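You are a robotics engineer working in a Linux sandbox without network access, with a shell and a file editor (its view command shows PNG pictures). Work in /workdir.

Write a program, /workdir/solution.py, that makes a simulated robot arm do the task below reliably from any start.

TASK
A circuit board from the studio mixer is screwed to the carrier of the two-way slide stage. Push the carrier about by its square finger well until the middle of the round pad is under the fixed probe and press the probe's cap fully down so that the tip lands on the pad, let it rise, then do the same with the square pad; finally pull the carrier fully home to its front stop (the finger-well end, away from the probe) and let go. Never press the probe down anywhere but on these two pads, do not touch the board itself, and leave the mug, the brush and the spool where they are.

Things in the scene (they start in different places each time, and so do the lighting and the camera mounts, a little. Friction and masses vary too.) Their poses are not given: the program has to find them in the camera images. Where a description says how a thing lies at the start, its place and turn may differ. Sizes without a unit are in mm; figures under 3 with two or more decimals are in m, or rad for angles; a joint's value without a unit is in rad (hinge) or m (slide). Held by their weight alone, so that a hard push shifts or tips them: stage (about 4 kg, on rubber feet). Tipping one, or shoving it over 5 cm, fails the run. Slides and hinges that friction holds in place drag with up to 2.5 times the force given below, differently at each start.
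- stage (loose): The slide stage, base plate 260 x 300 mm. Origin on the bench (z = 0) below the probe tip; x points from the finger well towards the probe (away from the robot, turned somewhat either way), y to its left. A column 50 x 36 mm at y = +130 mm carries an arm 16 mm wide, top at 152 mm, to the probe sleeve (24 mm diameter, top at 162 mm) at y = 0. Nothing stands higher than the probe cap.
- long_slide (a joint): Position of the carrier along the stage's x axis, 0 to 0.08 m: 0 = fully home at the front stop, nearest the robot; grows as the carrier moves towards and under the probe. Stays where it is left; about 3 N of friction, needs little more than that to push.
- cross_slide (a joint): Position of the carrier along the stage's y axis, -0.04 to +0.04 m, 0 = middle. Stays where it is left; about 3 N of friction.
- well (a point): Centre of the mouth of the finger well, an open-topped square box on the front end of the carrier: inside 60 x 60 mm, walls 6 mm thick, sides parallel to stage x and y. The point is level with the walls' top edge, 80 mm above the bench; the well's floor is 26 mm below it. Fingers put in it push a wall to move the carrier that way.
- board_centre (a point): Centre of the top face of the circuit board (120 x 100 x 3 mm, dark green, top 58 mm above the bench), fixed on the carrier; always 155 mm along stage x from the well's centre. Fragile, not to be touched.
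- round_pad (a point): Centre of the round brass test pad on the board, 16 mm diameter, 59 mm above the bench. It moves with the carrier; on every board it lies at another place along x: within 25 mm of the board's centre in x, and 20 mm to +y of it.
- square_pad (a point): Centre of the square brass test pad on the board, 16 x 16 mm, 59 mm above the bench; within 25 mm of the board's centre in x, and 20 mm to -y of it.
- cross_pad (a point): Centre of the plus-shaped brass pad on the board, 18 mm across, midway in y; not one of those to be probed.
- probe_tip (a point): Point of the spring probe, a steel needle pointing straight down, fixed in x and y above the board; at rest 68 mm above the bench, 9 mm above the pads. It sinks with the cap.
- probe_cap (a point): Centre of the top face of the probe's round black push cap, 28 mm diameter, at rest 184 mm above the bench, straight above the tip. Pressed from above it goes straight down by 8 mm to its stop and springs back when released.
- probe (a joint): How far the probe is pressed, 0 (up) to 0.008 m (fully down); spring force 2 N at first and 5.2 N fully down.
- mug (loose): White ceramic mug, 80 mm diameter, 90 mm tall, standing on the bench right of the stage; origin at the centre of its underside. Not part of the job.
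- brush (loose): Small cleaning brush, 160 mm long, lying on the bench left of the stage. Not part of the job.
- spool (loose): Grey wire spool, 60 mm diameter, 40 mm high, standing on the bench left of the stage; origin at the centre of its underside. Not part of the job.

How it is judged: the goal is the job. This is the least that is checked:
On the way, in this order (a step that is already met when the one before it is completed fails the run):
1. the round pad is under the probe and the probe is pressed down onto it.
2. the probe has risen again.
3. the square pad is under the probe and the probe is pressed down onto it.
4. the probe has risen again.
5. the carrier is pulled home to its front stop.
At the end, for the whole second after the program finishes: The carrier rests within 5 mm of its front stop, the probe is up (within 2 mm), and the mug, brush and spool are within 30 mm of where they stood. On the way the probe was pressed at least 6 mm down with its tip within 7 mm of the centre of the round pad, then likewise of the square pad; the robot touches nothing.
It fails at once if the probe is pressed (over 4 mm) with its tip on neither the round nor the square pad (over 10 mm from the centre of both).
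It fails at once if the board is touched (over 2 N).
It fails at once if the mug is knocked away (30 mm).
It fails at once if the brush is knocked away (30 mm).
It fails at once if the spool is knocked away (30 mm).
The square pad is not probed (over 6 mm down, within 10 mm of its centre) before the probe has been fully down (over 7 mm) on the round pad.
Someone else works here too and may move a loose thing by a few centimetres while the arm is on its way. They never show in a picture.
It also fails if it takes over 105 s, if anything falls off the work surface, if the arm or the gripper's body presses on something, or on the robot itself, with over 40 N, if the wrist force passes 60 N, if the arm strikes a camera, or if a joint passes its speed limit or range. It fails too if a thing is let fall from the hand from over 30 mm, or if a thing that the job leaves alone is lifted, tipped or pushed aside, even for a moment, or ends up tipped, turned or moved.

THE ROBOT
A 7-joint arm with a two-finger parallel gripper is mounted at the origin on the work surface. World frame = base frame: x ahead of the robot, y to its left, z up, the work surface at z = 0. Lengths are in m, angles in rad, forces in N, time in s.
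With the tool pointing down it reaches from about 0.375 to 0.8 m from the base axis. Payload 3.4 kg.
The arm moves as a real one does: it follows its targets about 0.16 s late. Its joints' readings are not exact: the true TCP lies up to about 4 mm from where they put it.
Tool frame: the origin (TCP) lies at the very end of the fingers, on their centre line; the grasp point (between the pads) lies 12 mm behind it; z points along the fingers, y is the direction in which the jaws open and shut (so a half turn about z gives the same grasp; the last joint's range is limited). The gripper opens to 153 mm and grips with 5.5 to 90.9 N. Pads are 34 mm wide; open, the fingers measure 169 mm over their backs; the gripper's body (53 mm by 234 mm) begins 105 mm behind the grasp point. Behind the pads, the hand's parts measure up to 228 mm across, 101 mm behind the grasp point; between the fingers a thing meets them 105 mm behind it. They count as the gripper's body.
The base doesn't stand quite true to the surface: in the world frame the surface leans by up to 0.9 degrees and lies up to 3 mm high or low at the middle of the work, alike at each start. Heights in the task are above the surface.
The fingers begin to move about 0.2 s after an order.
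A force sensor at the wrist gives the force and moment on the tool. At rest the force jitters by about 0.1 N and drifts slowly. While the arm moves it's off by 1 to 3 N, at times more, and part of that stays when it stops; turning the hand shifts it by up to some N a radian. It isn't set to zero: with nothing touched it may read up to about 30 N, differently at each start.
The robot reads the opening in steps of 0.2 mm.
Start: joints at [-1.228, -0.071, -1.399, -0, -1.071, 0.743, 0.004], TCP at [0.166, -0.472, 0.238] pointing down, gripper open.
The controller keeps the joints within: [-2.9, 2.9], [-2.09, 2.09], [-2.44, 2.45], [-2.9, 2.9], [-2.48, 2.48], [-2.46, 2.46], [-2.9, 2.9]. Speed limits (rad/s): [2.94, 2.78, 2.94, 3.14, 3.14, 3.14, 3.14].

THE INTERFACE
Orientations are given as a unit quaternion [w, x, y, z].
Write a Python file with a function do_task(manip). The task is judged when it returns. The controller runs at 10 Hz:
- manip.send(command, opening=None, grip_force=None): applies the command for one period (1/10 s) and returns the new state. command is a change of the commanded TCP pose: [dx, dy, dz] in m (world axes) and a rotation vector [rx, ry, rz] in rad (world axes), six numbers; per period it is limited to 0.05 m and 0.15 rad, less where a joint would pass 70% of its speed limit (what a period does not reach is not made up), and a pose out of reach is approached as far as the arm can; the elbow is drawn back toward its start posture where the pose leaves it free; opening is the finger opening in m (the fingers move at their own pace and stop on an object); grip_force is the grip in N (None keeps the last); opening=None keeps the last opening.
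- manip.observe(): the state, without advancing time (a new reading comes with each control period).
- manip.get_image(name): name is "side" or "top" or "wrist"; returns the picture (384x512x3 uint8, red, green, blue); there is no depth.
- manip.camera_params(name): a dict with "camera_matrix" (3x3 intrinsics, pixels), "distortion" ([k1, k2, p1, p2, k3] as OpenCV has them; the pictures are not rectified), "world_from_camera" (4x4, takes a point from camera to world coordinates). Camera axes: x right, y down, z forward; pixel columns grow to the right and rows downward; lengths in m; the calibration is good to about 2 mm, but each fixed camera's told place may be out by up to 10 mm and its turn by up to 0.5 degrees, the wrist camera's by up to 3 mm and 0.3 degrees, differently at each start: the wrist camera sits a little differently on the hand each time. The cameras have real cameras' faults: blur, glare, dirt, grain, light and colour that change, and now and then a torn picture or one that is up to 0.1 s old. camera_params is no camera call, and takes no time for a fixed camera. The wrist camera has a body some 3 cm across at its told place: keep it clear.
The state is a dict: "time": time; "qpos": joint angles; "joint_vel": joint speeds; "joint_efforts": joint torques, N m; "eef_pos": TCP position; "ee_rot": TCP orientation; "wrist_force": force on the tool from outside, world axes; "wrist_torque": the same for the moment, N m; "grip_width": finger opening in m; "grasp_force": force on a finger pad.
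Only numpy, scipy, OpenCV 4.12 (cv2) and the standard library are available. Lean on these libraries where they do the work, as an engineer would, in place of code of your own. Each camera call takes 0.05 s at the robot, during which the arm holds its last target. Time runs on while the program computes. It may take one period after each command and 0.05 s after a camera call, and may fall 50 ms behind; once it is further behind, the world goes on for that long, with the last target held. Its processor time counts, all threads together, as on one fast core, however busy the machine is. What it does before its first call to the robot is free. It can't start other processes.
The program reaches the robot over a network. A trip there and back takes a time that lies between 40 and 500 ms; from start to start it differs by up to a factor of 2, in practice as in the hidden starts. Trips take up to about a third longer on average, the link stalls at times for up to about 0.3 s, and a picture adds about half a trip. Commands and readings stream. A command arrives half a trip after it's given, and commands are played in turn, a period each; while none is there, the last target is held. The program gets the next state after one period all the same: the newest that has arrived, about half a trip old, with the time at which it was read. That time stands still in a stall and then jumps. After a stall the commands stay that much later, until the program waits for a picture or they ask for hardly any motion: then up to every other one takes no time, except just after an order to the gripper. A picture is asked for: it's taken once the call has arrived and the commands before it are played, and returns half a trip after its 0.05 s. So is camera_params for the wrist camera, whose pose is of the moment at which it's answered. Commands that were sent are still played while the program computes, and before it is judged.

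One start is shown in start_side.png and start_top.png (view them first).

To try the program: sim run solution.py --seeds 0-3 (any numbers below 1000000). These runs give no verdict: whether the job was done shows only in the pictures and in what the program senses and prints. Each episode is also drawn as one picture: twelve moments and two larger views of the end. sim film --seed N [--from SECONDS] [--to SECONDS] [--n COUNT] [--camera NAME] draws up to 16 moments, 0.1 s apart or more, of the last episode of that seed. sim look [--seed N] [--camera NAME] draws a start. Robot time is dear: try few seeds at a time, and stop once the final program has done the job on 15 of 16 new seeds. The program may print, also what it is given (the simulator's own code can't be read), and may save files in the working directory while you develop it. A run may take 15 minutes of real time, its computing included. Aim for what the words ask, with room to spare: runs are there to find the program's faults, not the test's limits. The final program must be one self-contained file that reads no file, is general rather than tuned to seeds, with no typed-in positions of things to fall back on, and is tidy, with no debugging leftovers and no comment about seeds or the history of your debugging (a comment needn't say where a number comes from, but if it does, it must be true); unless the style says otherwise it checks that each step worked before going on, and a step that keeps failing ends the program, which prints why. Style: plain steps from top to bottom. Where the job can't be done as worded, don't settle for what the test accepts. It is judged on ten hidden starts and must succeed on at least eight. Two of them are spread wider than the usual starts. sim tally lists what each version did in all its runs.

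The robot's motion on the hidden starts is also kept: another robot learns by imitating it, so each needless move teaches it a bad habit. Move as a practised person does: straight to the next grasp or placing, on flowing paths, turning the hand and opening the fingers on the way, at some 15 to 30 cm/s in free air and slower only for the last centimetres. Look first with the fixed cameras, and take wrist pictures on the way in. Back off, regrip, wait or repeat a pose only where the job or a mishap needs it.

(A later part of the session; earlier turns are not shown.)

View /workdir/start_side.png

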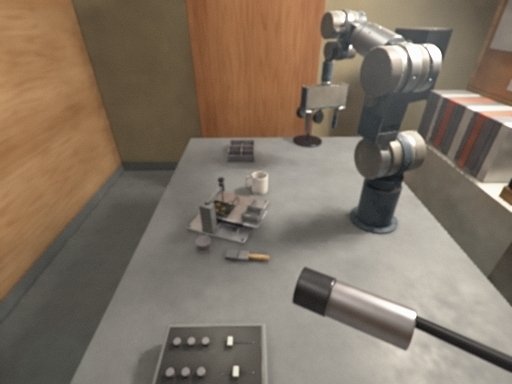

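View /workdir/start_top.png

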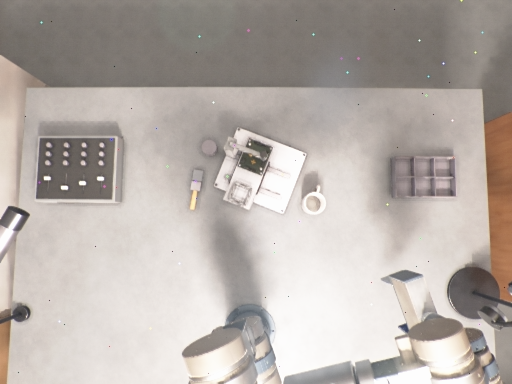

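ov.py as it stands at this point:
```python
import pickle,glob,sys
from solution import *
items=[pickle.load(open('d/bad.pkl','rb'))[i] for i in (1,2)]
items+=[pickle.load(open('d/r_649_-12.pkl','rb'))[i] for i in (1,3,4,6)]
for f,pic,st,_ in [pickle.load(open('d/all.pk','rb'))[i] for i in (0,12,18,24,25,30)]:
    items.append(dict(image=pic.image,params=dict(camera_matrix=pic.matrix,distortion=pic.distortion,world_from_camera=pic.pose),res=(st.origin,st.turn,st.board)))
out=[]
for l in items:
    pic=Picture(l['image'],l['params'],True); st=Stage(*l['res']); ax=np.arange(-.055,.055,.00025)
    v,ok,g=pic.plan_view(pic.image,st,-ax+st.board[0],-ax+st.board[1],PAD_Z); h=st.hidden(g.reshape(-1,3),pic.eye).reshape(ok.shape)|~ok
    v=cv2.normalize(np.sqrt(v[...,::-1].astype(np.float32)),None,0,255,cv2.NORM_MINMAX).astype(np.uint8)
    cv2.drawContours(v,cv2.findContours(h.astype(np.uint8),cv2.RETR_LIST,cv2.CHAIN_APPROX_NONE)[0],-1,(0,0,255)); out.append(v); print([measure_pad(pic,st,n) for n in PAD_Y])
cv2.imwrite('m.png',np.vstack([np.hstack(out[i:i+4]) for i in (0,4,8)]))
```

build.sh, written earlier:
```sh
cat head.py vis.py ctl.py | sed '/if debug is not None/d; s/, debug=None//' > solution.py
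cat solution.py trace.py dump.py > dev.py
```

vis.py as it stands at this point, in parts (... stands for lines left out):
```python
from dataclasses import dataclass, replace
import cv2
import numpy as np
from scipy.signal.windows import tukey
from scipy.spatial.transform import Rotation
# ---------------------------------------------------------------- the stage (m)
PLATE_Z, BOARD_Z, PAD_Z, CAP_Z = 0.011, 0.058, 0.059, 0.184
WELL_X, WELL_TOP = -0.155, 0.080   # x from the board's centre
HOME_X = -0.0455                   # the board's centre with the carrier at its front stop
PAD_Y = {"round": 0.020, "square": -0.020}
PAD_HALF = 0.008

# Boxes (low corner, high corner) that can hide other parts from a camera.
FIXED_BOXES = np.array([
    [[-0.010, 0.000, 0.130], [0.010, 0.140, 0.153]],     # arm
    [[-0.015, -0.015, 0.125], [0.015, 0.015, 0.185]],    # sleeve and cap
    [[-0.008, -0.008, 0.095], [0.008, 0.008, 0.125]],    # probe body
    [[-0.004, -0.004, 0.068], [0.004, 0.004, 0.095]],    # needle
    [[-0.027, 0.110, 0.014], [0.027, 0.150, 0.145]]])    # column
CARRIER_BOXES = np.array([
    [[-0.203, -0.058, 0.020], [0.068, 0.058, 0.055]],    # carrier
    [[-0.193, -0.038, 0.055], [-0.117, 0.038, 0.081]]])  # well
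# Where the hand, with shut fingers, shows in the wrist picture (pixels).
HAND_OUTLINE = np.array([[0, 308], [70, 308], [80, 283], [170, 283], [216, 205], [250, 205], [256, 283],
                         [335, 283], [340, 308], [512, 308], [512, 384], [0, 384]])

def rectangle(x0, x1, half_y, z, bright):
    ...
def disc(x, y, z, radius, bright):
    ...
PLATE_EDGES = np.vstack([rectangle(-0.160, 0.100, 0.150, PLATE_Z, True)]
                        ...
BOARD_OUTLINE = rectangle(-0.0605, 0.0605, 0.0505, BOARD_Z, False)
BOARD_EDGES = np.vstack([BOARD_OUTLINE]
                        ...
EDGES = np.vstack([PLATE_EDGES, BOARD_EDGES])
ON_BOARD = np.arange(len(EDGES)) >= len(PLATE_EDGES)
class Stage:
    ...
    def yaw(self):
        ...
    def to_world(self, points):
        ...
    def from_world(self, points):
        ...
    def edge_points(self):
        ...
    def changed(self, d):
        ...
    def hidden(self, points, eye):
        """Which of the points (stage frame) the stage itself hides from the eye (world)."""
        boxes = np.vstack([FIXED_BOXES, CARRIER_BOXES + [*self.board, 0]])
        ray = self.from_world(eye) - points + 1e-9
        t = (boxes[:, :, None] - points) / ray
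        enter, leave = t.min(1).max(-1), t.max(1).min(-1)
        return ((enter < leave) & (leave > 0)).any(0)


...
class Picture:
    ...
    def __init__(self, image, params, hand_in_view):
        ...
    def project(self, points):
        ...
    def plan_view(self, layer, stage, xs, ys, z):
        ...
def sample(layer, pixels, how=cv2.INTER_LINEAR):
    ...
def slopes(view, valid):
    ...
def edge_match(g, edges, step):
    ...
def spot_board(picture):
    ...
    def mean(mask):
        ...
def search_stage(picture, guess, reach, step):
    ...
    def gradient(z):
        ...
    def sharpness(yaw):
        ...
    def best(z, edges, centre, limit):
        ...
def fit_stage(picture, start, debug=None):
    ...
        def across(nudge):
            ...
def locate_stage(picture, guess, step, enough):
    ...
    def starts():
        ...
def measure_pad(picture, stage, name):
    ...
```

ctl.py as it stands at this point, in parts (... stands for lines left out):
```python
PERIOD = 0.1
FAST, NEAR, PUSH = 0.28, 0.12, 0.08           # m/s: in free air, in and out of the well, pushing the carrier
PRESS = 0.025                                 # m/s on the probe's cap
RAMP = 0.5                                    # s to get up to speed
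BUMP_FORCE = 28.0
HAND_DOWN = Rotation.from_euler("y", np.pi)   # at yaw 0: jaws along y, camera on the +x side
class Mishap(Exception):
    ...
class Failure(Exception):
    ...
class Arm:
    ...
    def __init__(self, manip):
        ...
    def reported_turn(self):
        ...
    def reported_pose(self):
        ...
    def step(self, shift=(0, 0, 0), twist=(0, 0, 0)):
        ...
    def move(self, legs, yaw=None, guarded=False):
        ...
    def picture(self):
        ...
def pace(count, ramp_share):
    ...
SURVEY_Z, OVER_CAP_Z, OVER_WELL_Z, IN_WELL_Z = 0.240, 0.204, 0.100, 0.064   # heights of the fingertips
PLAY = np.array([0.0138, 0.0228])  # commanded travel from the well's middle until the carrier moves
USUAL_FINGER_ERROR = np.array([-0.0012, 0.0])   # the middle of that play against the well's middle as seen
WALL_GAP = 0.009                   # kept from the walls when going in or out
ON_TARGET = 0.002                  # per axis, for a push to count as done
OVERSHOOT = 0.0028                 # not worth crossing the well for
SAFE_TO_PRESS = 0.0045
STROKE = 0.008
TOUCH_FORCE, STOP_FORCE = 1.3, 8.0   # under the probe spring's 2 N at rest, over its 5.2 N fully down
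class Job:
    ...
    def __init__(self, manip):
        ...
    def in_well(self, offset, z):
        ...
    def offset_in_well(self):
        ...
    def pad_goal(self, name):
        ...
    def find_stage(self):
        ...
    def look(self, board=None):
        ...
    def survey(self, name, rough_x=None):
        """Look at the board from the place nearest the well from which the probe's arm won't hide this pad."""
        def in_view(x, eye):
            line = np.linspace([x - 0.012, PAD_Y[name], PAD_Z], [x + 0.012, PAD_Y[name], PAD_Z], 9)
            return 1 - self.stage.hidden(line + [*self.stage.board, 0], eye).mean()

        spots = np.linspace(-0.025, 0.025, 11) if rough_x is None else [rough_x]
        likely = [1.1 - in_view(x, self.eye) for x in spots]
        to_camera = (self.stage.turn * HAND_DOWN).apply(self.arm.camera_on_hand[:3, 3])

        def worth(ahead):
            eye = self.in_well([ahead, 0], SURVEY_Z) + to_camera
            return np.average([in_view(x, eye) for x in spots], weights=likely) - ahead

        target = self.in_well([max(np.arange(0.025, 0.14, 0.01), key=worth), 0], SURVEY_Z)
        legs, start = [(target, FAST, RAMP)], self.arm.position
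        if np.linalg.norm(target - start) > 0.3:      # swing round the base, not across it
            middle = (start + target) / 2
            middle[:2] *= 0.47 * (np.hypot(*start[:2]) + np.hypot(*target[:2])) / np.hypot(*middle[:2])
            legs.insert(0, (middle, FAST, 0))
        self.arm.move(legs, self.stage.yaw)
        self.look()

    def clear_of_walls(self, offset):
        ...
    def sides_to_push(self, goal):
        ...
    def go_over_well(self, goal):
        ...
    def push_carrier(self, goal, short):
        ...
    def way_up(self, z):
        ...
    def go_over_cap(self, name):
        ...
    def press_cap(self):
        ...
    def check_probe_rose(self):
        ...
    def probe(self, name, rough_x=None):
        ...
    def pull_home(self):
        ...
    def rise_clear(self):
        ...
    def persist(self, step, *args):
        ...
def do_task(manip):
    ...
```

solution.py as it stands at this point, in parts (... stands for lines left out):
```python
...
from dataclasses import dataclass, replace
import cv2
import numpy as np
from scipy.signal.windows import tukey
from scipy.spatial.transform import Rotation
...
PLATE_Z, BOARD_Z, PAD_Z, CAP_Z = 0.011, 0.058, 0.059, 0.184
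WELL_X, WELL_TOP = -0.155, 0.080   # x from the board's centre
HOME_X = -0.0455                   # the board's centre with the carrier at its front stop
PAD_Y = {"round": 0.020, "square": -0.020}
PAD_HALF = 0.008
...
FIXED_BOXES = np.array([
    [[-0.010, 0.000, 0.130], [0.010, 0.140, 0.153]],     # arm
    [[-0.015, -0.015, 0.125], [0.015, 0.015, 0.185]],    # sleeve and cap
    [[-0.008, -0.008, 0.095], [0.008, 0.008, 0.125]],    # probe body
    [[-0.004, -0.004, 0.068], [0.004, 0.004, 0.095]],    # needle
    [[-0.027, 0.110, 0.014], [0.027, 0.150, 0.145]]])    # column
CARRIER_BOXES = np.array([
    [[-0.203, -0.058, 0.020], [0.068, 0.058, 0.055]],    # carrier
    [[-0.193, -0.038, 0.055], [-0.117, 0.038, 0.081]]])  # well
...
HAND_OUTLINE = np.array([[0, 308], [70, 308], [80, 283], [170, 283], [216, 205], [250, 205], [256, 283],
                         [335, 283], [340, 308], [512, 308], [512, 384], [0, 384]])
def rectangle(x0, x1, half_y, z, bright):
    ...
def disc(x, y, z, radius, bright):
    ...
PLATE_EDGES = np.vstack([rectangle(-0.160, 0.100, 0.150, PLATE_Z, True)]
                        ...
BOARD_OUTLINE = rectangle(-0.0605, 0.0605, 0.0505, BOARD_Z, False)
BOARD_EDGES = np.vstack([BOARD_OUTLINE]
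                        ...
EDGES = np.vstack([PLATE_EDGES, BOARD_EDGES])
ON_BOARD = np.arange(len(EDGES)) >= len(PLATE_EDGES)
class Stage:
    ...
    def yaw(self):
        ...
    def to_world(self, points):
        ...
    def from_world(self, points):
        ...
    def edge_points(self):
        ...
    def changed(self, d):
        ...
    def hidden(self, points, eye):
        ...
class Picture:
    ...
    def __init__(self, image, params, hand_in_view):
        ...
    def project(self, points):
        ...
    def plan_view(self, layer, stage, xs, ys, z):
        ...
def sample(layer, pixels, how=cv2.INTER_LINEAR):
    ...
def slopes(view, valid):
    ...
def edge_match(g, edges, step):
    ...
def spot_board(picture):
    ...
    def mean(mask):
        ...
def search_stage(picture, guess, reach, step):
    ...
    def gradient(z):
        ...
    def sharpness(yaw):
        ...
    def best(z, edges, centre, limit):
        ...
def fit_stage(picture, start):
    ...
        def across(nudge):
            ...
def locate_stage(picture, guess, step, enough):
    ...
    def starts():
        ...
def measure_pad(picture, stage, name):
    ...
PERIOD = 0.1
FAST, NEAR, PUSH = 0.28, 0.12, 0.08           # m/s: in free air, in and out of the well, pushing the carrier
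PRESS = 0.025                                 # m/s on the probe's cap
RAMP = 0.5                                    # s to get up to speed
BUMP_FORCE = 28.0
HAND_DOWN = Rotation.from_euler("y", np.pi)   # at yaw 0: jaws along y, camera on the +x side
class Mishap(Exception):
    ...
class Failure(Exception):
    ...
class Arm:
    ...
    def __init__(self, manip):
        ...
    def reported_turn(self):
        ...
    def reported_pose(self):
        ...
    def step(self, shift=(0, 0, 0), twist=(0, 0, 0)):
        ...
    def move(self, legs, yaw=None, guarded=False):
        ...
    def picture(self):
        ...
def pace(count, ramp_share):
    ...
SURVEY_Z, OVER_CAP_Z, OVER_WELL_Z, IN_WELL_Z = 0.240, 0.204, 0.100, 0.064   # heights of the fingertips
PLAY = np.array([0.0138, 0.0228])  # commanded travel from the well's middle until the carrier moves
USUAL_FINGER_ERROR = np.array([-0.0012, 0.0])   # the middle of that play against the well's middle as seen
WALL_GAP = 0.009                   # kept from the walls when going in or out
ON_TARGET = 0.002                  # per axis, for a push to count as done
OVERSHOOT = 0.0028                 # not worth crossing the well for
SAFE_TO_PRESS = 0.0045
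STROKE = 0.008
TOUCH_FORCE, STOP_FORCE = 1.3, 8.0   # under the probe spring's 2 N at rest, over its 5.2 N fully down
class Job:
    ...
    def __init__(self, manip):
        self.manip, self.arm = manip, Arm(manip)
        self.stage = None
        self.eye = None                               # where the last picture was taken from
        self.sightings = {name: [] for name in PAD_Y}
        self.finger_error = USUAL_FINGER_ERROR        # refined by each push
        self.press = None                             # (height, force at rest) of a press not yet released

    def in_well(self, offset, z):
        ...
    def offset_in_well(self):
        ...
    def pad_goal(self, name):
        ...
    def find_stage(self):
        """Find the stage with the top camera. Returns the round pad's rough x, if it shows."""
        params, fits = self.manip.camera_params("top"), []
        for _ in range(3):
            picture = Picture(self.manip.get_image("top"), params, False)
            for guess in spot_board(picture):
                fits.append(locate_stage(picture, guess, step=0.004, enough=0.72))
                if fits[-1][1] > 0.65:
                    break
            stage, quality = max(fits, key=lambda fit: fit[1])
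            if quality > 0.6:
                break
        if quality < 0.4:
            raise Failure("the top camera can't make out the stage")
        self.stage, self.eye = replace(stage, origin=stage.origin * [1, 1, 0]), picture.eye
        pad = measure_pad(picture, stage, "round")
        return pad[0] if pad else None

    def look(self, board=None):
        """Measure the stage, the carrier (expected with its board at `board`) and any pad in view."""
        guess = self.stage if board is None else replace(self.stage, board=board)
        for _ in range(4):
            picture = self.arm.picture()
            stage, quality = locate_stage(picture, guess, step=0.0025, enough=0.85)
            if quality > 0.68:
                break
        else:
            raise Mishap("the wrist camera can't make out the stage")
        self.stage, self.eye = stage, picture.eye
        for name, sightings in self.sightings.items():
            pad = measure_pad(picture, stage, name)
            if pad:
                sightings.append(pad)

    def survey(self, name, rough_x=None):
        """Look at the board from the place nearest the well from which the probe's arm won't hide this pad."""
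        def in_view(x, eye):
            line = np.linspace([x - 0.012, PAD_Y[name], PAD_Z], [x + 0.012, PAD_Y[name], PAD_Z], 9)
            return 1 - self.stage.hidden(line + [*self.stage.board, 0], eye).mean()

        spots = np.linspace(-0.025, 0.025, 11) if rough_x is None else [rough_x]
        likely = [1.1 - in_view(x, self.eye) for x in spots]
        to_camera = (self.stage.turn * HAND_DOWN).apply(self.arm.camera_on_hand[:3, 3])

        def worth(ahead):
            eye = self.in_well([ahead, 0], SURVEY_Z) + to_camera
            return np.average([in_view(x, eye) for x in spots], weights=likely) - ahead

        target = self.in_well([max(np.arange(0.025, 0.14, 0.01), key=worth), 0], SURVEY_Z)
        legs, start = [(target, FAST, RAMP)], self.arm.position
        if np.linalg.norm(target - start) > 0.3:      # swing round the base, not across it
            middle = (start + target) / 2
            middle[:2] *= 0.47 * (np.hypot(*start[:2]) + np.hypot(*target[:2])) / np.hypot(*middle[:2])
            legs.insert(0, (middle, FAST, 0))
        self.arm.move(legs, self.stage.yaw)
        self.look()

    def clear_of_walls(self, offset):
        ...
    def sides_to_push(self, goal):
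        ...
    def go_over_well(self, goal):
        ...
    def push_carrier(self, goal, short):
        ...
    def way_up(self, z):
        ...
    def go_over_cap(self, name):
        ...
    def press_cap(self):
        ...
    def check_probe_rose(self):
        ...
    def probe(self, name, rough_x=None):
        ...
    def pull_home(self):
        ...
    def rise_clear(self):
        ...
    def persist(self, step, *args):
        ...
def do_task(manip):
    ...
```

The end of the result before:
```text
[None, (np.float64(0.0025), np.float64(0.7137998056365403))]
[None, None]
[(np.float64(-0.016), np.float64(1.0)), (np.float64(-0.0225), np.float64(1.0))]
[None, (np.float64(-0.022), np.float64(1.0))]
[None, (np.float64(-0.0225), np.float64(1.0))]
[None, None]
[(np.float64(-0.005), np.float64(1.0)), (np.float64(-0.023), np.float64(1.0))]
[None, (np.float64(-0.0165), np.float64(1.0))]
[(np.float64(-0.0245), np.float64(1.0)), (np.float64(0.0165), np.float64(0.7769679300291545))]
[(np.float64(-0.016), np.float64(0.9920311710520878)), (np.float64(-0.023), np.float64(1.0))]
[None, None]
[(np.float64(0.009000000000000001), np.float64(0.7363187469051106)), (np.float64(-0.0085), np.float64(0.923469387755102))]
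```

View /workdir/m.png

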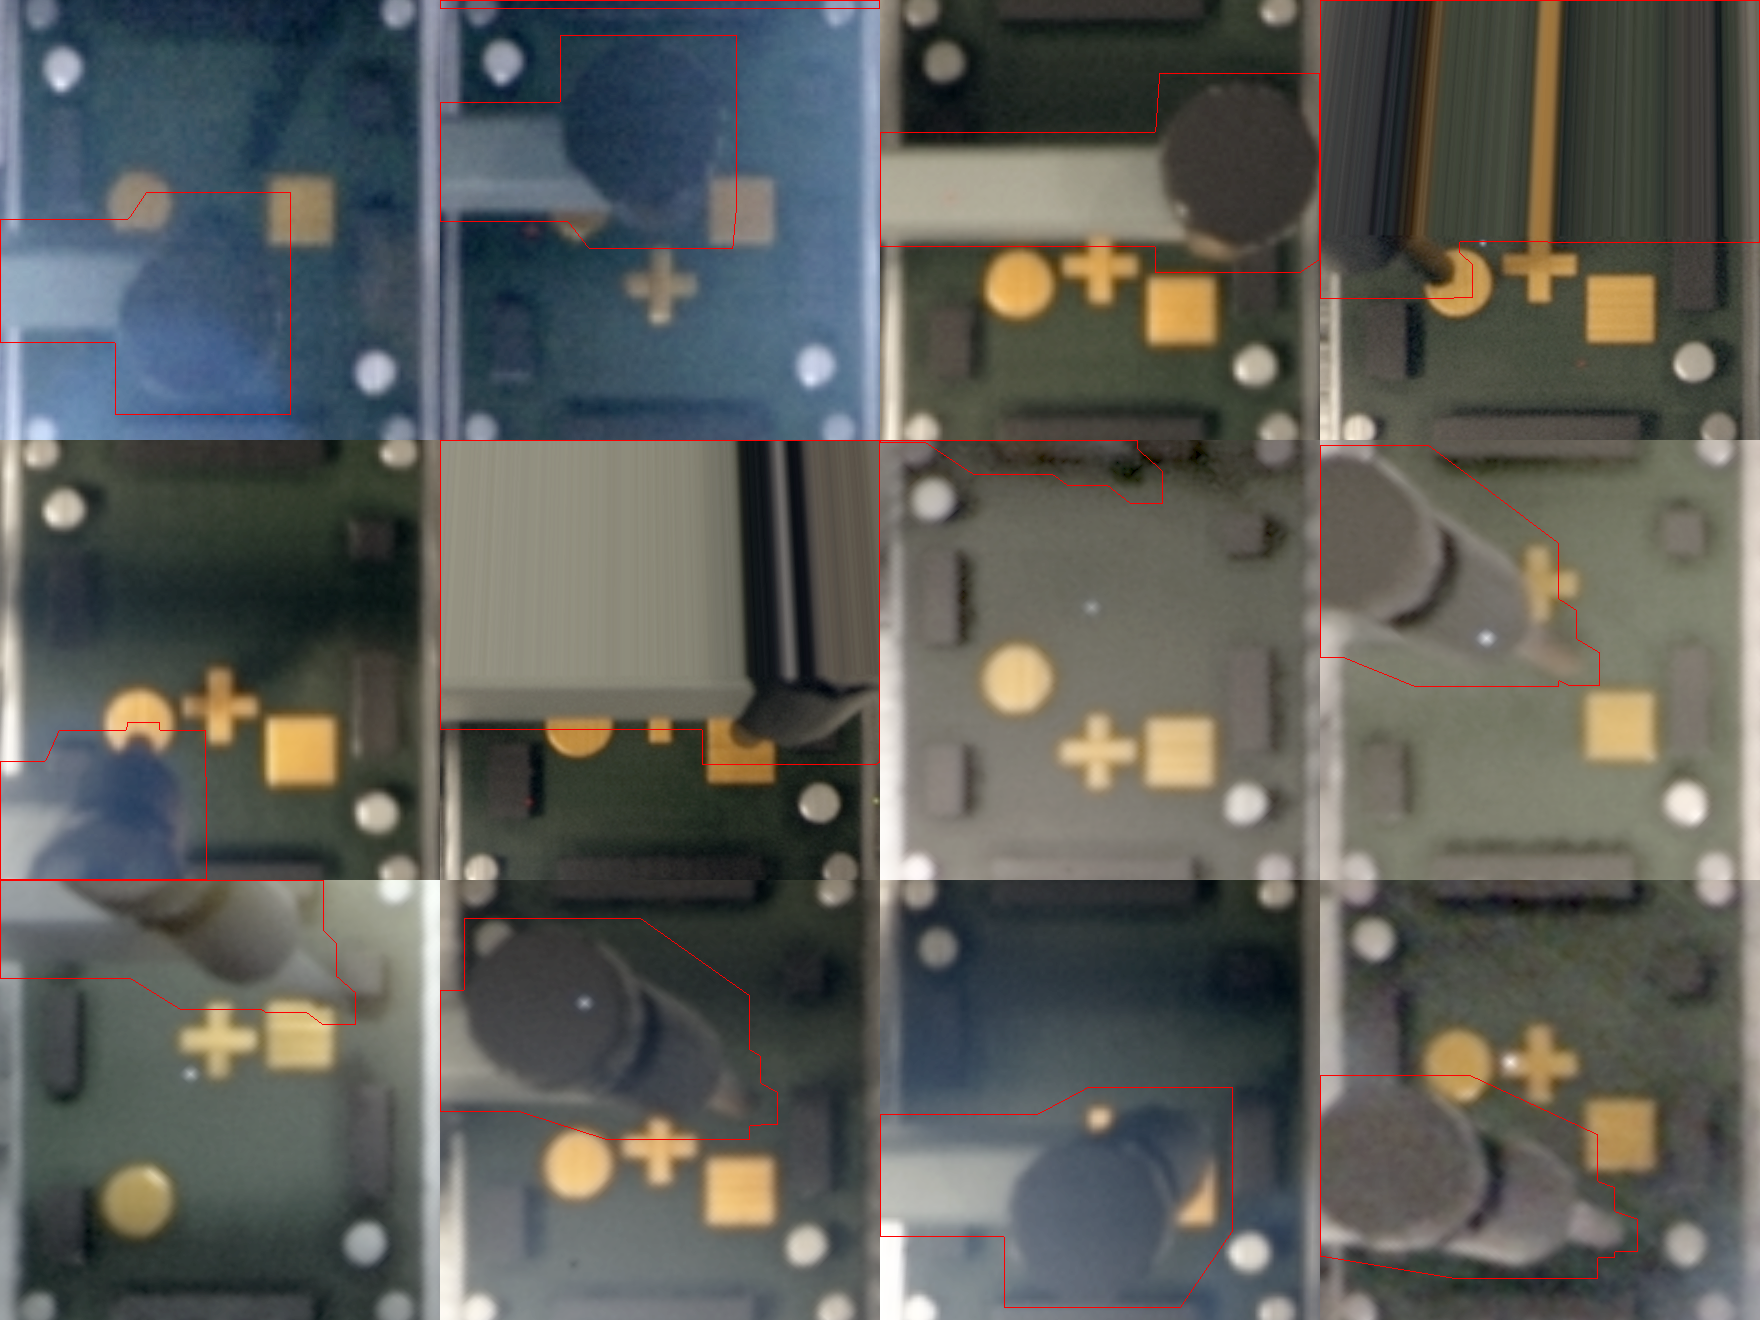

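```bash
cd /workdir; python3 - <<'E'
s=open('vis.py').read()
a=s.index("# Boxes (low corner"); b=s.index("CARRIER_BOXES =")
s=s[:a]+'''# What can hide other parts from a camera: cylinders (radius, bottom, top) and boxes (low corner, high corner).
PROBE_CYLINDERS = [(0.0147, 0.174, 0.184), (0.0127, 0.112, 0.174), (0.004, 0.068, 0.112)]   # cap, sleeve, needle
FIXED_BOXES = np.array([
    [[-0.009, 0.000, 0.134], [0.009, 0.140, 0.152]],     # arm
    [[-0.027, 0.110, 0.014], [0.027, 0.150, 0.145]]])    # column
'''+s[b:]
s=s.replace('''        return ((enter < leave) & (leave > 0)).any(0)
''','''        blocked = ((enter < leave) & (leave > 0)).any(0)
        closest = -(points * ray)[:, :2].sum(1) / (ray[:, :2] ** 2).sum(1)   # along each ray, to the probe's axis
        for radius, bottom, top in PROBE_CYLINDERS:
            t = np.clip(closest, (bottom - points[:, 2]) / ray[:, 2], (top - points[:, 2]) / ray[:, 2])
            blocked |= np.linalg.norm((points + t[:, None] * ray)[:, :2], axis=1) < radius
        return blocked
''')
open('vis.py','w').write(s)
s=open('ctl.py').read()
s=s.replace("np.arange(0.025, 0.14, 0.01)","np.arange(0.025, 0.16, 0.01)")
open('ctl.py','w').write(s)
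E
sh build.sh; python3 ov.py
cat > mc.py <<'E'
from solution import *
rng=np.random.default_rng(1)
class A:
    camera_on_hand=np.eye(4); camera_on_hand[:3,3]=[-.082,-.014,-.208]
    def move(s,legs,yaw): s.position=legs[-1][0]
gx,gy=np.mgrid[-8:9,-8:9]*.001; m=np.hypot(gx,gy)<=.008; gx,gy=gx[m],gy[m]
N=[]
for t in range(500):
    b=np.array([rng.uniform(-.045,.035),rng.uniform(-.01,.04)]); px=rng.uniform(-.025,.025); o=np.array([rng.uniform(.55,.72),rng.uniform(-.22,.22),0]); R=Rotation.from_euler('z',rng.uniform(-.6,.6))
    true=Stage(o,R,b); J=Job.__new__(Job); J.arm=A(); J.arm.position=np.array([.166,-.47,.24]); J.eye=np.array([.41,-.02,1.38]); J.stage=Stage(o+np.r_[rng.normal(0,.009,2),0],R,b)
    pts=np.c_[gx+b[0]+px,gy+b[1]+.02,0*gx+.059]; share=lambda e:1-true.hidden(pts,e).mean()
    def look(): J.stage=true; J.eye=J.arm.position+(R*HAND_DOWN).apply(A.camera_on_hand[:3,3])
    J.look=look; r=px if share(J.eye)>.6 else None
    for n in range(1,6):
        J.survey('round',r); r=None
        if share(J.eye)>.7: break
    N.append(n)
    if n>3: print(b,px)
print(np.bincount(N))
E
python3 mc.py
```

View /workdir/m.png

```text
[(np.float64(0.004), np.float64(0.9118680039852698)), (np.float64(0.0025), np.float64(0.9620991253644315))]
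[None, (np.float64(0.0025), np.float64(0.890913508260447))]
[(np.float64(-0.016), np.float64(1.0)), (np.float64(-0.0225), np.float64(1.0))]
[None, (np.float64(-0.022), np.float64(1.0))]
[(np.float64(-0.0155), np.float64(0.6142774236301062)), (np.float64(-0.0225), np.float64(1.0))]
[(np.float64(-0.0165), np.float64(0.6374381420506843)), None]
[(np.float64(-0.005), np.float64(1.0)), (np.float64(-0.023), np.float64(1.0))]
[None, (np.float64(-0.0165), np.float64(1.0))]
[(np.float64(-0.0245), np.float64(1.0)), (np.float64(0.0165), np.float64(0.8364917395529641))]
[(np.float64(-0.016), np.float64(1.0)), (np.float64(-0.023), np.float64(1.0))]
[None, None]
[(np.float64(0.0085), np.float64(0.9983976396775401)), (np.float64(-0.0085), np.float64(0.999757045675413))]
[-0.00772534 -0.00539555] 0.006587609610137921
[-0.01928726  0.01804801] 0.023649438266677036
[-0.00685205 -0.00594647] 0.0037937609156750707
[-0.0167857   0.01691631] 0.02103274849640805
[-0.01468478 -0.00320735] 0.02073118406232935
[-0.01447276  0.00359887] 0.024729348499907183
[ 0.00538277 -0.00904239] -0.006486438117657933
[ 0.01567957 -0.0044253 ] -0.02461395821405296
[ 0.01746597 -0.00501203] -0.023657403262376666
[  0 484   7   0   0   9]
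```

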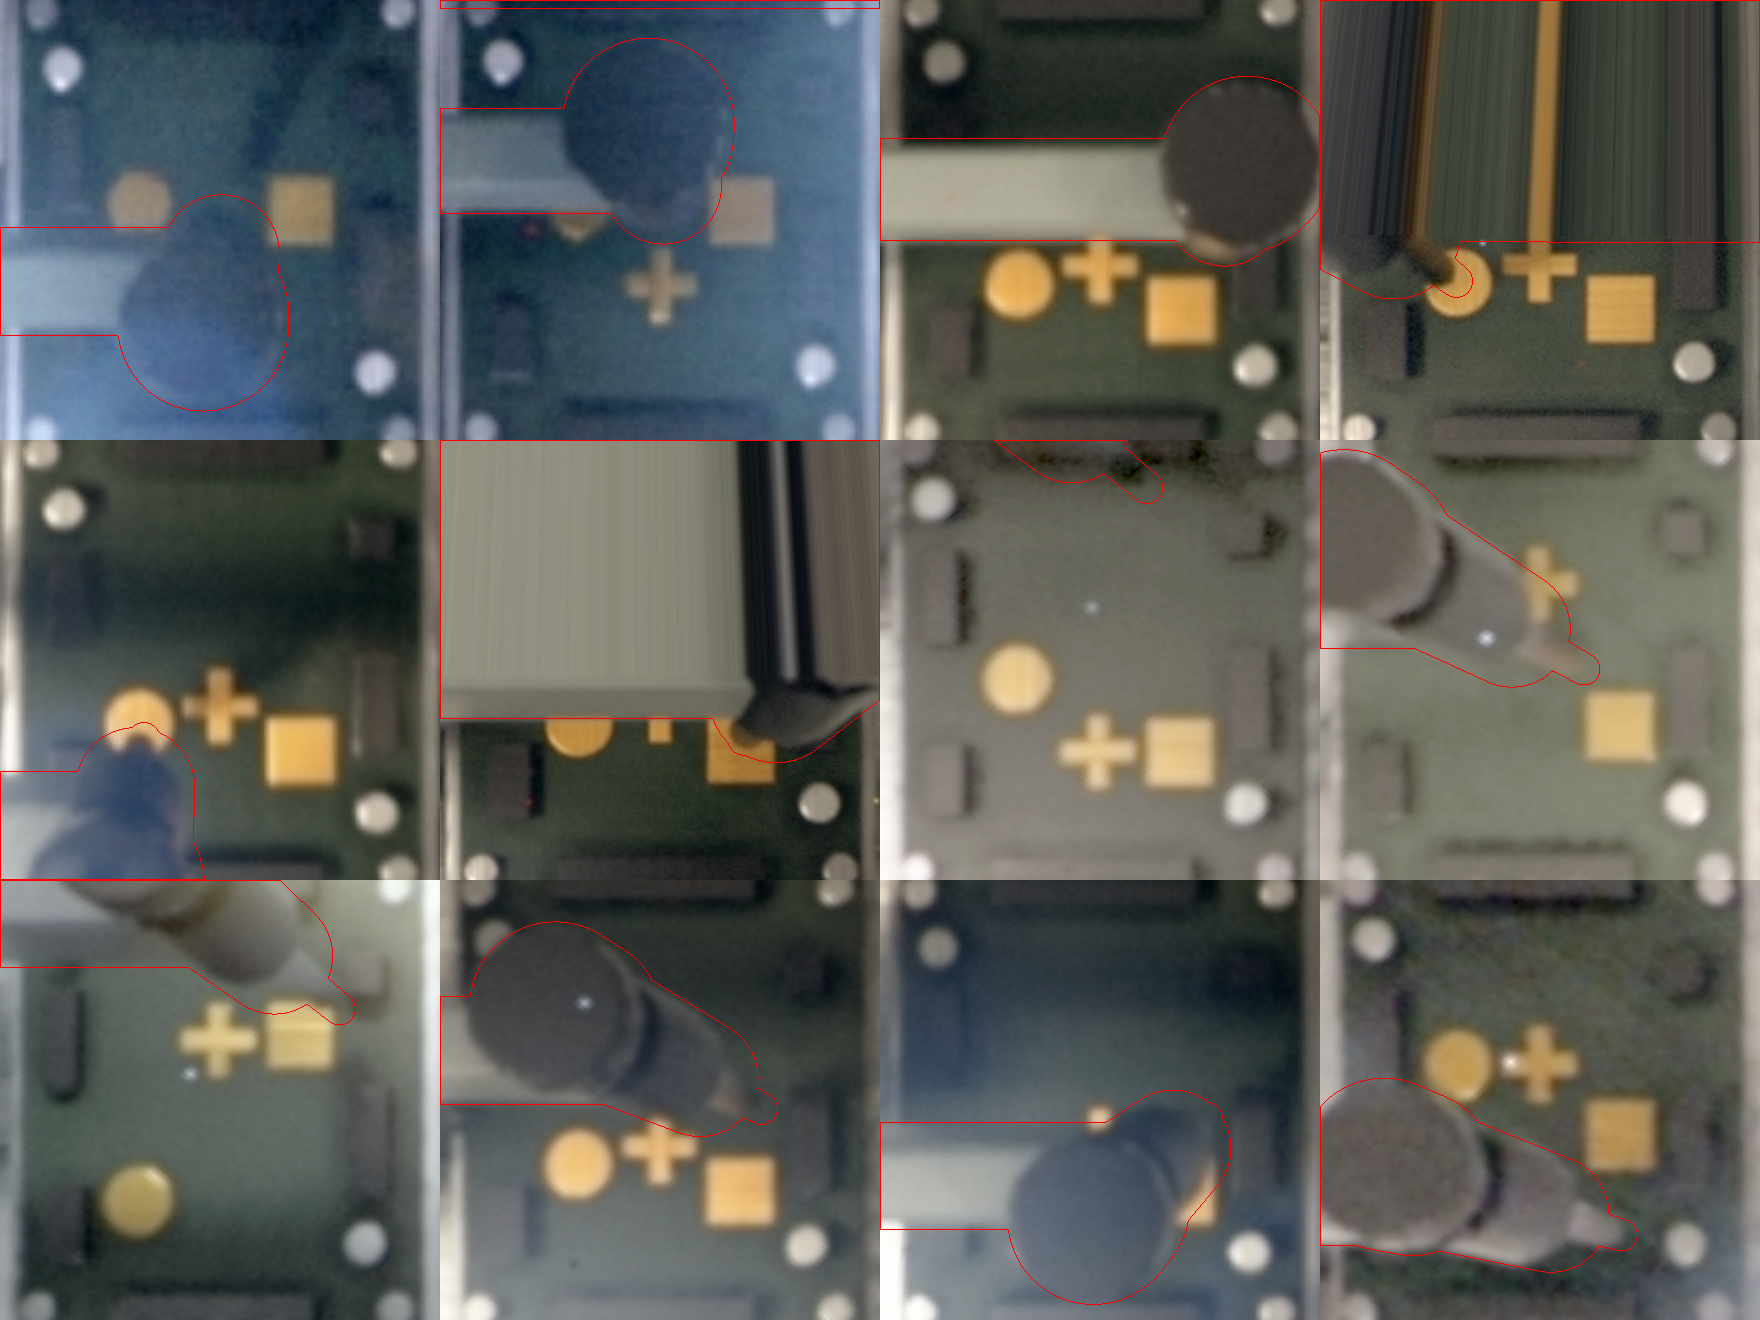

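```bash
cd /workdir; python3 - <<'E'
s=open('vis.py').read()
s=s.replace("(0.0127, 0.112, 0.174), (0.004, 0.068, 0.112)","(0.0127, 0.120, 0.174), (0.004, 0.068, 0.120)")
open('vis.py','w').write(s)
s=open('ctl.py').read()
s=s.replace("self.eye = None                               # where the last picture was taken from","self.eyes = []                                # where the whole board has been looked at from")
s=s.replace("self.stage, self.eye = replace(stage, origin=stage.origin * [1, 1, 0]), picture.eye","self.stage, self.eyes = replace(stage, origin=stage.origin * [1, 1, 0]), [picture.eye]")
s=s.replace("self.stage, self.eye = stage, picture.eye","self.stage = stage")
a=s.index("        def in_view(x, eye):"); b=s.index("        legs, start = [(target")
s=s[:a]+'''        spots = np.linspace(-0.025, 0.025, 21) if rough_x is None else np.array([rough_x])
        patch = np.mgrid[-0.01:0.01:7j, -0.005:0.005:3j, 0:0:1j].reshape(3, -1).T + [*self.stage.board, PAD_Z]
        patches = np.vstack([patch + [x, PAD_Y[name], 0] for x in spots])

        def in_view(eye):
            return 1 - self.stage.hidden(patches, eye).reshape(len(spots), -1).mean(1)

        def worth(place):
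            return np.average(in_view(place + to_camera), weights=likely) - np.linalg.norm(place - places[0])

        likely = np.prod([np.clip(2 - 2 * in_view(eye), 0.05, 1) for eye in self.eyes], axis=0)   # hidden so far
        to_camera = (self.stage.turn * HAND_DOWN).apply(self.arm.camera_on_hand[:3, 3])
        places = [self.in_well([x, y], SURVEY_Z) for x in np.arange(0.025, 0.16, 0.0125) for y in (0, 0.06)]
        target = max(places, key=worth)
        self.eyes.append(target + to_camera)
'''+s[b:]
open('ctl.py','w').write(s)
s=open('mc.py').read()
s=s.replace("J.eye=np.array([.41,-.02,1.38]);","J.eye=np.array([.41,-.02,1.38]); J.eyes=[J.eye];").replace("range(500)","range(1500)").replace("n>3","n>2")
open('mc.py','w').write(s)
E
sh build.sh; time python3 mc.py; python3 ov.py | head -3; awk 'length>120' solution.py; grep -n "\.eye\b" solution.py
```

```text
[-0.01374213  0.02559052] 0.012739571005399533
[0.01404025 0.0156448 ] -0.02171815918536299
[-0.00640019  0.03673806] 0.006185916424612255
[0.00717855 0.01589101] -0.013878761476901447
[-0.02000603 -0.00688793] 0.022583822653841068
[-0.0110212   0.01426501] 0.011115813024707842
[-0.0008841   0.00015132] -0.003171828267372428
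[   0 1476   17    4    3]
[(np.float64(0.004), np.float64(0.9119024740768412)), (np.float64(0.0025), np.float64(0.9764334305150631))]
[None, (np.float64(0.0025), np.float64(0.9067055393586005))]
[(np.float64(-0.016), np.float64(1.0)), (np.float64(-0.0225), np.float64(1.0))]
103:        self.eye = self.pose[:3, 3]
112:        local = (points - self.eye) @ self.pose[:3, :3]
207:        seen = (sample(picture.clear, pixels[None], cv2.INTER_NEAREST)[0] > 0) & ~stage.hidden(points, picture.eye)
223:        jacobian = np.stack([across(1e-4 * e) for e in np.eye(8)], 1) / 1e-4
261:    valid &= ~stage.hidden(grid.reshape(-1, 3), picture.eye).reshape(valid.shape)
309:        pose = np.eye(4)
407:        self.stage, self.eyes = replace(stage, origin=stage.origin * [1, 1, 0]), [picture.eye]

real	0m5.374s
user	0m5.841s
sys	0m0.075s
```

```bash
cd /workdir; sim run solution.py --seeds 2004 | grep -v picture; for r in 3000-3001 3002-3003 3004-3005 3006-3007; do sim run solution.py --seeds $r > g_$r.txt & done; wait; cat g_300[0-7]-*.txt | grep -v picture
```

```text
seed 2004: ran (26.87 s)
  peaks (forces smoothed over 0.04 s; joint_speed as a share of its limit): {'wrist_N': 11.63, 'joint_speed': 0.31}
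  printed:
    round pad probed, 2.0 mm from its middle
    square pad probed, 0.6 mm from its middle
    carrier home, 0.2 mm from its stop
1 run
seed 3000: ran (29.67 s, 0.12 s of it while the program computed)
  peaks (forces smoothed over 0.04 s; joint_speed as a share of its limit): {'wrist_N': 19.59, 'joint_speed': 0.28}
  printed:
    round pad probed, 1.0 mm from its middle
    square pad probed, 0.7 mm from its middle
    carrier home, 0.3 mm from its stop
seed 3001: ran (30.72 s, 0.82 s of it while the program computed)
  peaks (forces smoothed over 0.04 s; joint_speed as a share of its limit): {'wrist_N': 13.37, 'joint_speed': 0.34}
  printed:
    round pad probed, 1.3 mm from its middle
    square pad probed, 1.4 mm from its middle
    carrier home, 0.3 mm from its stop
2 run
seed 3002: ran (29.61 s, 0.61 s of it while the program computed)
  peaks (forces smoothed over 0.04 s; joint_speed as a share of its limit): {'wrist_N': 13.65, 'joint_speed': 0.28}
  printed:
    round pad probed, 1.7 mm from its middle
    square pad probed, 0.8 mm from its middle
    carrier home, 0.0 mm from its stop
seed 3003: ran (30.22 s, 0.53 s of it while the program computed)
  peaks (forces smoothed over 0.04 s; joint_speed as a share of its limit): {'wrist_N': 15.31, 'joint_speed': 0.31}
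  printed:
    round pad probed, 0.5 mm from its middle
    square pad probed, 0.7 mm from its middle
    carrier home, 0.4 mm from its stop
2 run
seed 3004: ran (27.34 s)
  peaks (forces smoothed over 0.04 s; joint_speed as a share of its limit): {'wrist_N': 14.45, 'joint_speed': 0.3}
  printed:
    round pad probed, 0.3 mm from its middle
    square pad probed, 1.2 mm from its middle
    carrier home, 0.0 mm from its stop
seed 3005: ran (30.43 s, 1.16 s of it while the program computed)
  peaks (forces smoothed over 0.04 s; joint_speed as a share of its limit): {'wrist_N': 15.93, 'joint_speed': 0.3}
  printed:
    round pad probed, 1.8 mm from its middle
    square pad probed, 0.5 mm from its middle
    carrier home, 0.4 mm from its stop
2 run
seed 3006: ran (28.3 s, 0.19 s of it while the program computed)
  peaks (forces smoothed over 0.04 s; joint_speed as a share of its limit): {'wrist_N': 12.49, 'joint_speed': 0.34}
  printed:
    round pad probed, 0.5 mm from its middle
    square pad probed, 1.3 mm from its middle
    carrier home, 0.1 mm from its stop
seed 3007: ran (28.56 s, 0.12 s of it while the program computed)
  peaks (forces smoothed over 0.04 s; joint_speed as a share of its limit): {'wrist_N': 15.09, 'joint_speed': 0.3}
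  printed:
    round pad probed, 2.5 mm from its middle
    square pad probed, 1.4 mm from its middle
    carrier home, 0.0 mm from its stop
2 run
```

```bash
cd /workdir; for r in 3008-3009 3010-3011 3012-3013 3014-3015; do sim run solution.py --seeds $r > g_$r.txt & done; wait; cat g_3008* g_301*.txt | grep -v picture
python3 - <<'E'
import cv2,glob,numpy as np
out=[]
for s in range(3000,3016):
    im=cv2.imread(glob.glob(f'pics/film_*_{s}.png')[0]); w=cv2.resize(im[675:,:600],(300,225)); t=cv2.resize(im[675+60:675+300,600+140:600+460],(300,225)); cv2.putText(t,str(s),(5,20),0,.6,(0,255,255),2); out.append(np.hstack([w,t]))
out+=[out[0]*0]*2
cv2.imwrite('m.png',np.vstack([np.hstack(out[i:i+3]) for i in range(0,18,3)]))
E
```

View /workdir/m.png

```text
seed 3008: ran (29.92 s, 0.28 s of it while the program computed)
  peaks (forces smoothed over 0.04 s; joint_speed as a share of its limit): {'wrist_N': 16.23, 'joint_speed': 0.32}
  printed:
    round pad probed, 2.9 mm from its middle
    square pad probed, 1.4 mm from its middle
    carrier home, 0.0 mm from its stop
seed 3009: ran (31.01 s, 0.14 s of it while the program computed)
  peaks (forces smoothed over 0.04 s; joint_speed as a share of its limit): {'wrist_N': 15.71, 'joint_speed': 0.32}
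  printed:
    round pad probed, 0.6 mm from its middle
    square pad probed, 0.8 mm from its middle
    carrier home, 0.2 mm from its stop
2 run
seed 3010: ran (29.8 s, 0.19 s of it while the program computed)
  peaks (forces smoothed over 0.04 s; joint_speed as a share of its limit): {'wrist_N': 15.87, 'joint_speed': 0.33}
  printed:
    round pad probed, 0.3 mm from its middle
    square pad probed, 0.9 mm from its middle
    carrier home, 0.0 mm from its stop
seed 3011: ran (30.42 s, 0.32 s of it while the program computed)
  peaks (forces smoothed over 0.04 s; joint_speed as a share of its limit): {'wrist_N': 15.01, 'joint_speed': 0.3}
  printed:
    round pad probed, 3.3 mm from its middle
    square pad probed, 1.3 mm from its middle
    carrier home, 0.0 mm from its stop
2 run
seed 3012: ran (30.12 s, 0.12 s of it while the program computed)
  peaks (forces smoothed over 0.04 s; joint_speed as a share of its limit): {'wrist_N': 24.58, 'joint_speed': 0.3}
  printed:
    round pad probed, 0.3 mm from its middle
    square pad probed, 1.9 mm from its middle
    carrier home, 0.0 mm from its stop
seed 3013: ran (30.57 s, 0.12 s of it while the program computed)
  peaks (forces smoothed over 0.04 s; joint_speed as a share of its limit): {'wrist_N': 16.25, 'joint_speed': 0.31}
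  printed:
    round pad probed, 1.3 mm from its middle
    square pad probed, 2.2 mm from its middle
    carrier home, 0.1 mm from its stop
2 run
seed 3014: ran (27.71 s, 0.16 s of it while the program computed)
  peaks (forces smoothed over 0.04 s; joint_speed as a share of its limit): {'wrist_N': 14.72, 'joint_speed': 0.27}
  printed:
    round pad probed, 1.3 mm from its middle
    square pad probed, 2.2 mm from its middle
    carrier home, 0.5 mm from its stop
seed 3015: ran (30.87 s, 0.18 s of it while the program computed)
  peaks (forces smoothed over 0.04 s; joint_speed as a share of its limit): {'wrist_N': 14.75, 'joint_speed': 0.29}
  printed:
    round pad probed, 1.3 mm from its middle
    square pad probed, 0.4 mm from its middle
    carrier home, 0.4 mm from its stop
2 run
```

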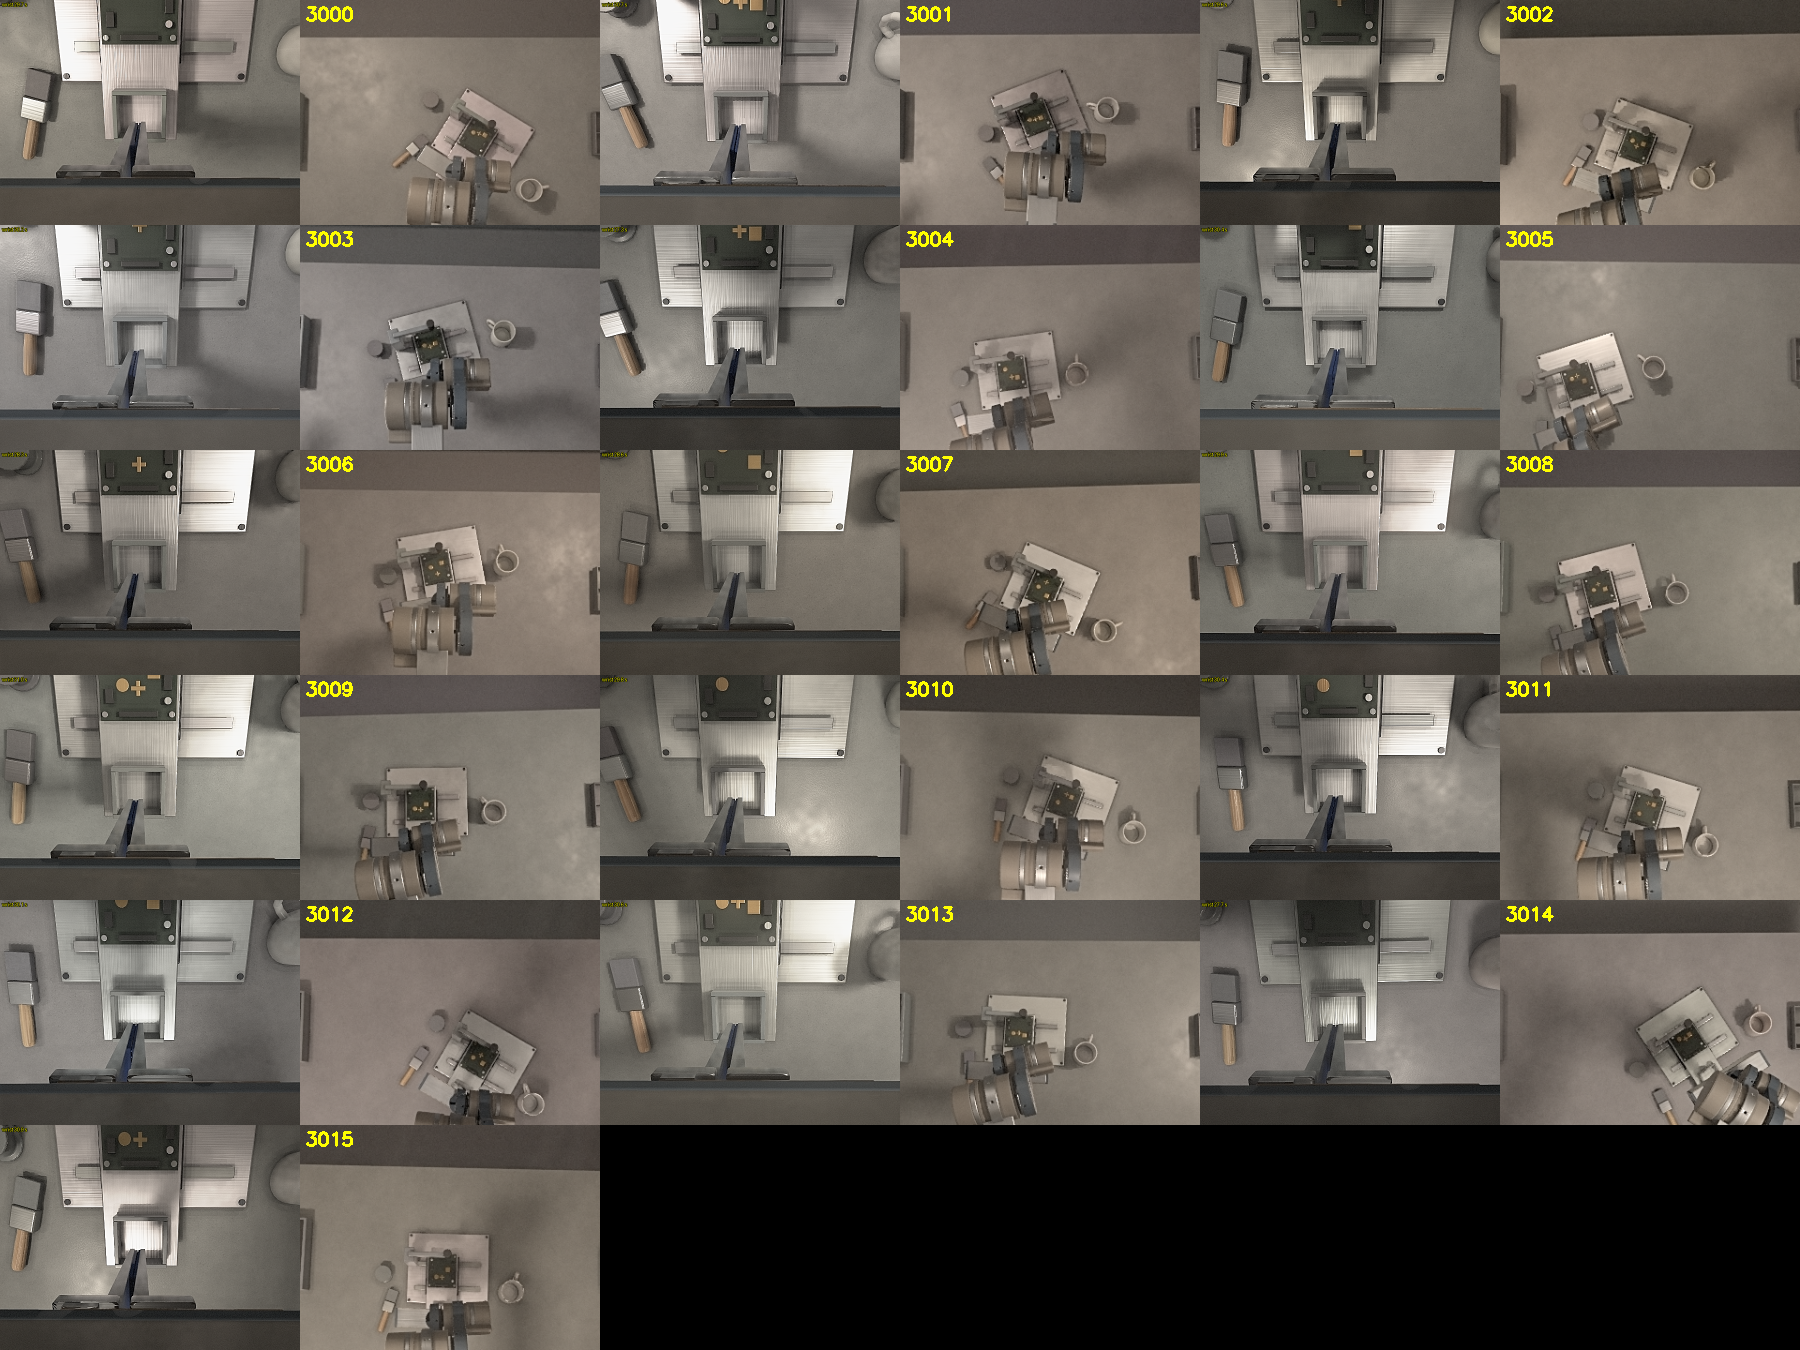

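```bash
cd /workdir; grep -nEi "debug|seed|pickle|open\(|imwrite" solution.py; wc -l solution.py; sim tally | tail -30
```

```text
612 solution.py
versions 1-4: 9 runs
version 5, p3.py: 1 runs, on seeds 1; peak wrist force 8 N, highest fall 0 mm, largest shift of a thing to be left alone 0 mm
version 6, p3.py: 1 runs, on seeds 1; peak wrist force 8 N, highest fall 0 mm, largest shift of a thing to be left alone 0 mm
version 7, p3.py: 1 runs, on seeds 1; peak wrist force 26 N, highest fall 0 mm, largest shift of a thing to be left alone 0 mm
version 8, dev.py: 2 runs, on seeds 1-2; peak wrist force 14 N, highest fall 0 mm, largest shift of a thing to be left alone 0 mm
version 9, dev.py: 4 runs, on seeds 11,13,21,38; peak wrist force 24 N, highest fall 0 mm, largest shift of a thing to be left alone 0 mm
version 10, dev.py: 4 runs, on seeds 9,25,32,40; peak wrist force 17 N, highest fall 0 mm, largest shift of a thing to be left alone 0 mm
version 11, p4.py: 1 runs, on seeds 7; peak wrist force 3 N, highest fall 0 mm, largest shift of a thing to be left alone 0 mm
version 12, dev1.py: 2 runs, on seeds 53,60; peak wrist force 16 N, highest fall 0 mm, largest shift of a thing to be left alone 0 mm
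version 13, dev2.py: 1 runs, on seeds 73; peak wrist force 13 N, highest fall 0 mm, largest shift of a thing to be left alone 0 mm
version 14, dev.py: 3 runs, on seeds 100-101,2004; peak wrist force 15 N, highest fall 0 mm, largest shift of a thing to be left alone 0 mm
version 15, solution.py: 8 runs, on seeds 2000-2007; peak wrist force 26 N, highest fall 0 mm, largest shift of a thing to be left alone 0 mm
version 16, solution.py as it stands: 17 runs, on seeds 2004,3000-3015; peak wrist force 25 N, highest fall 0 mm, largest shift of a thing to be left alone 0 mm
```

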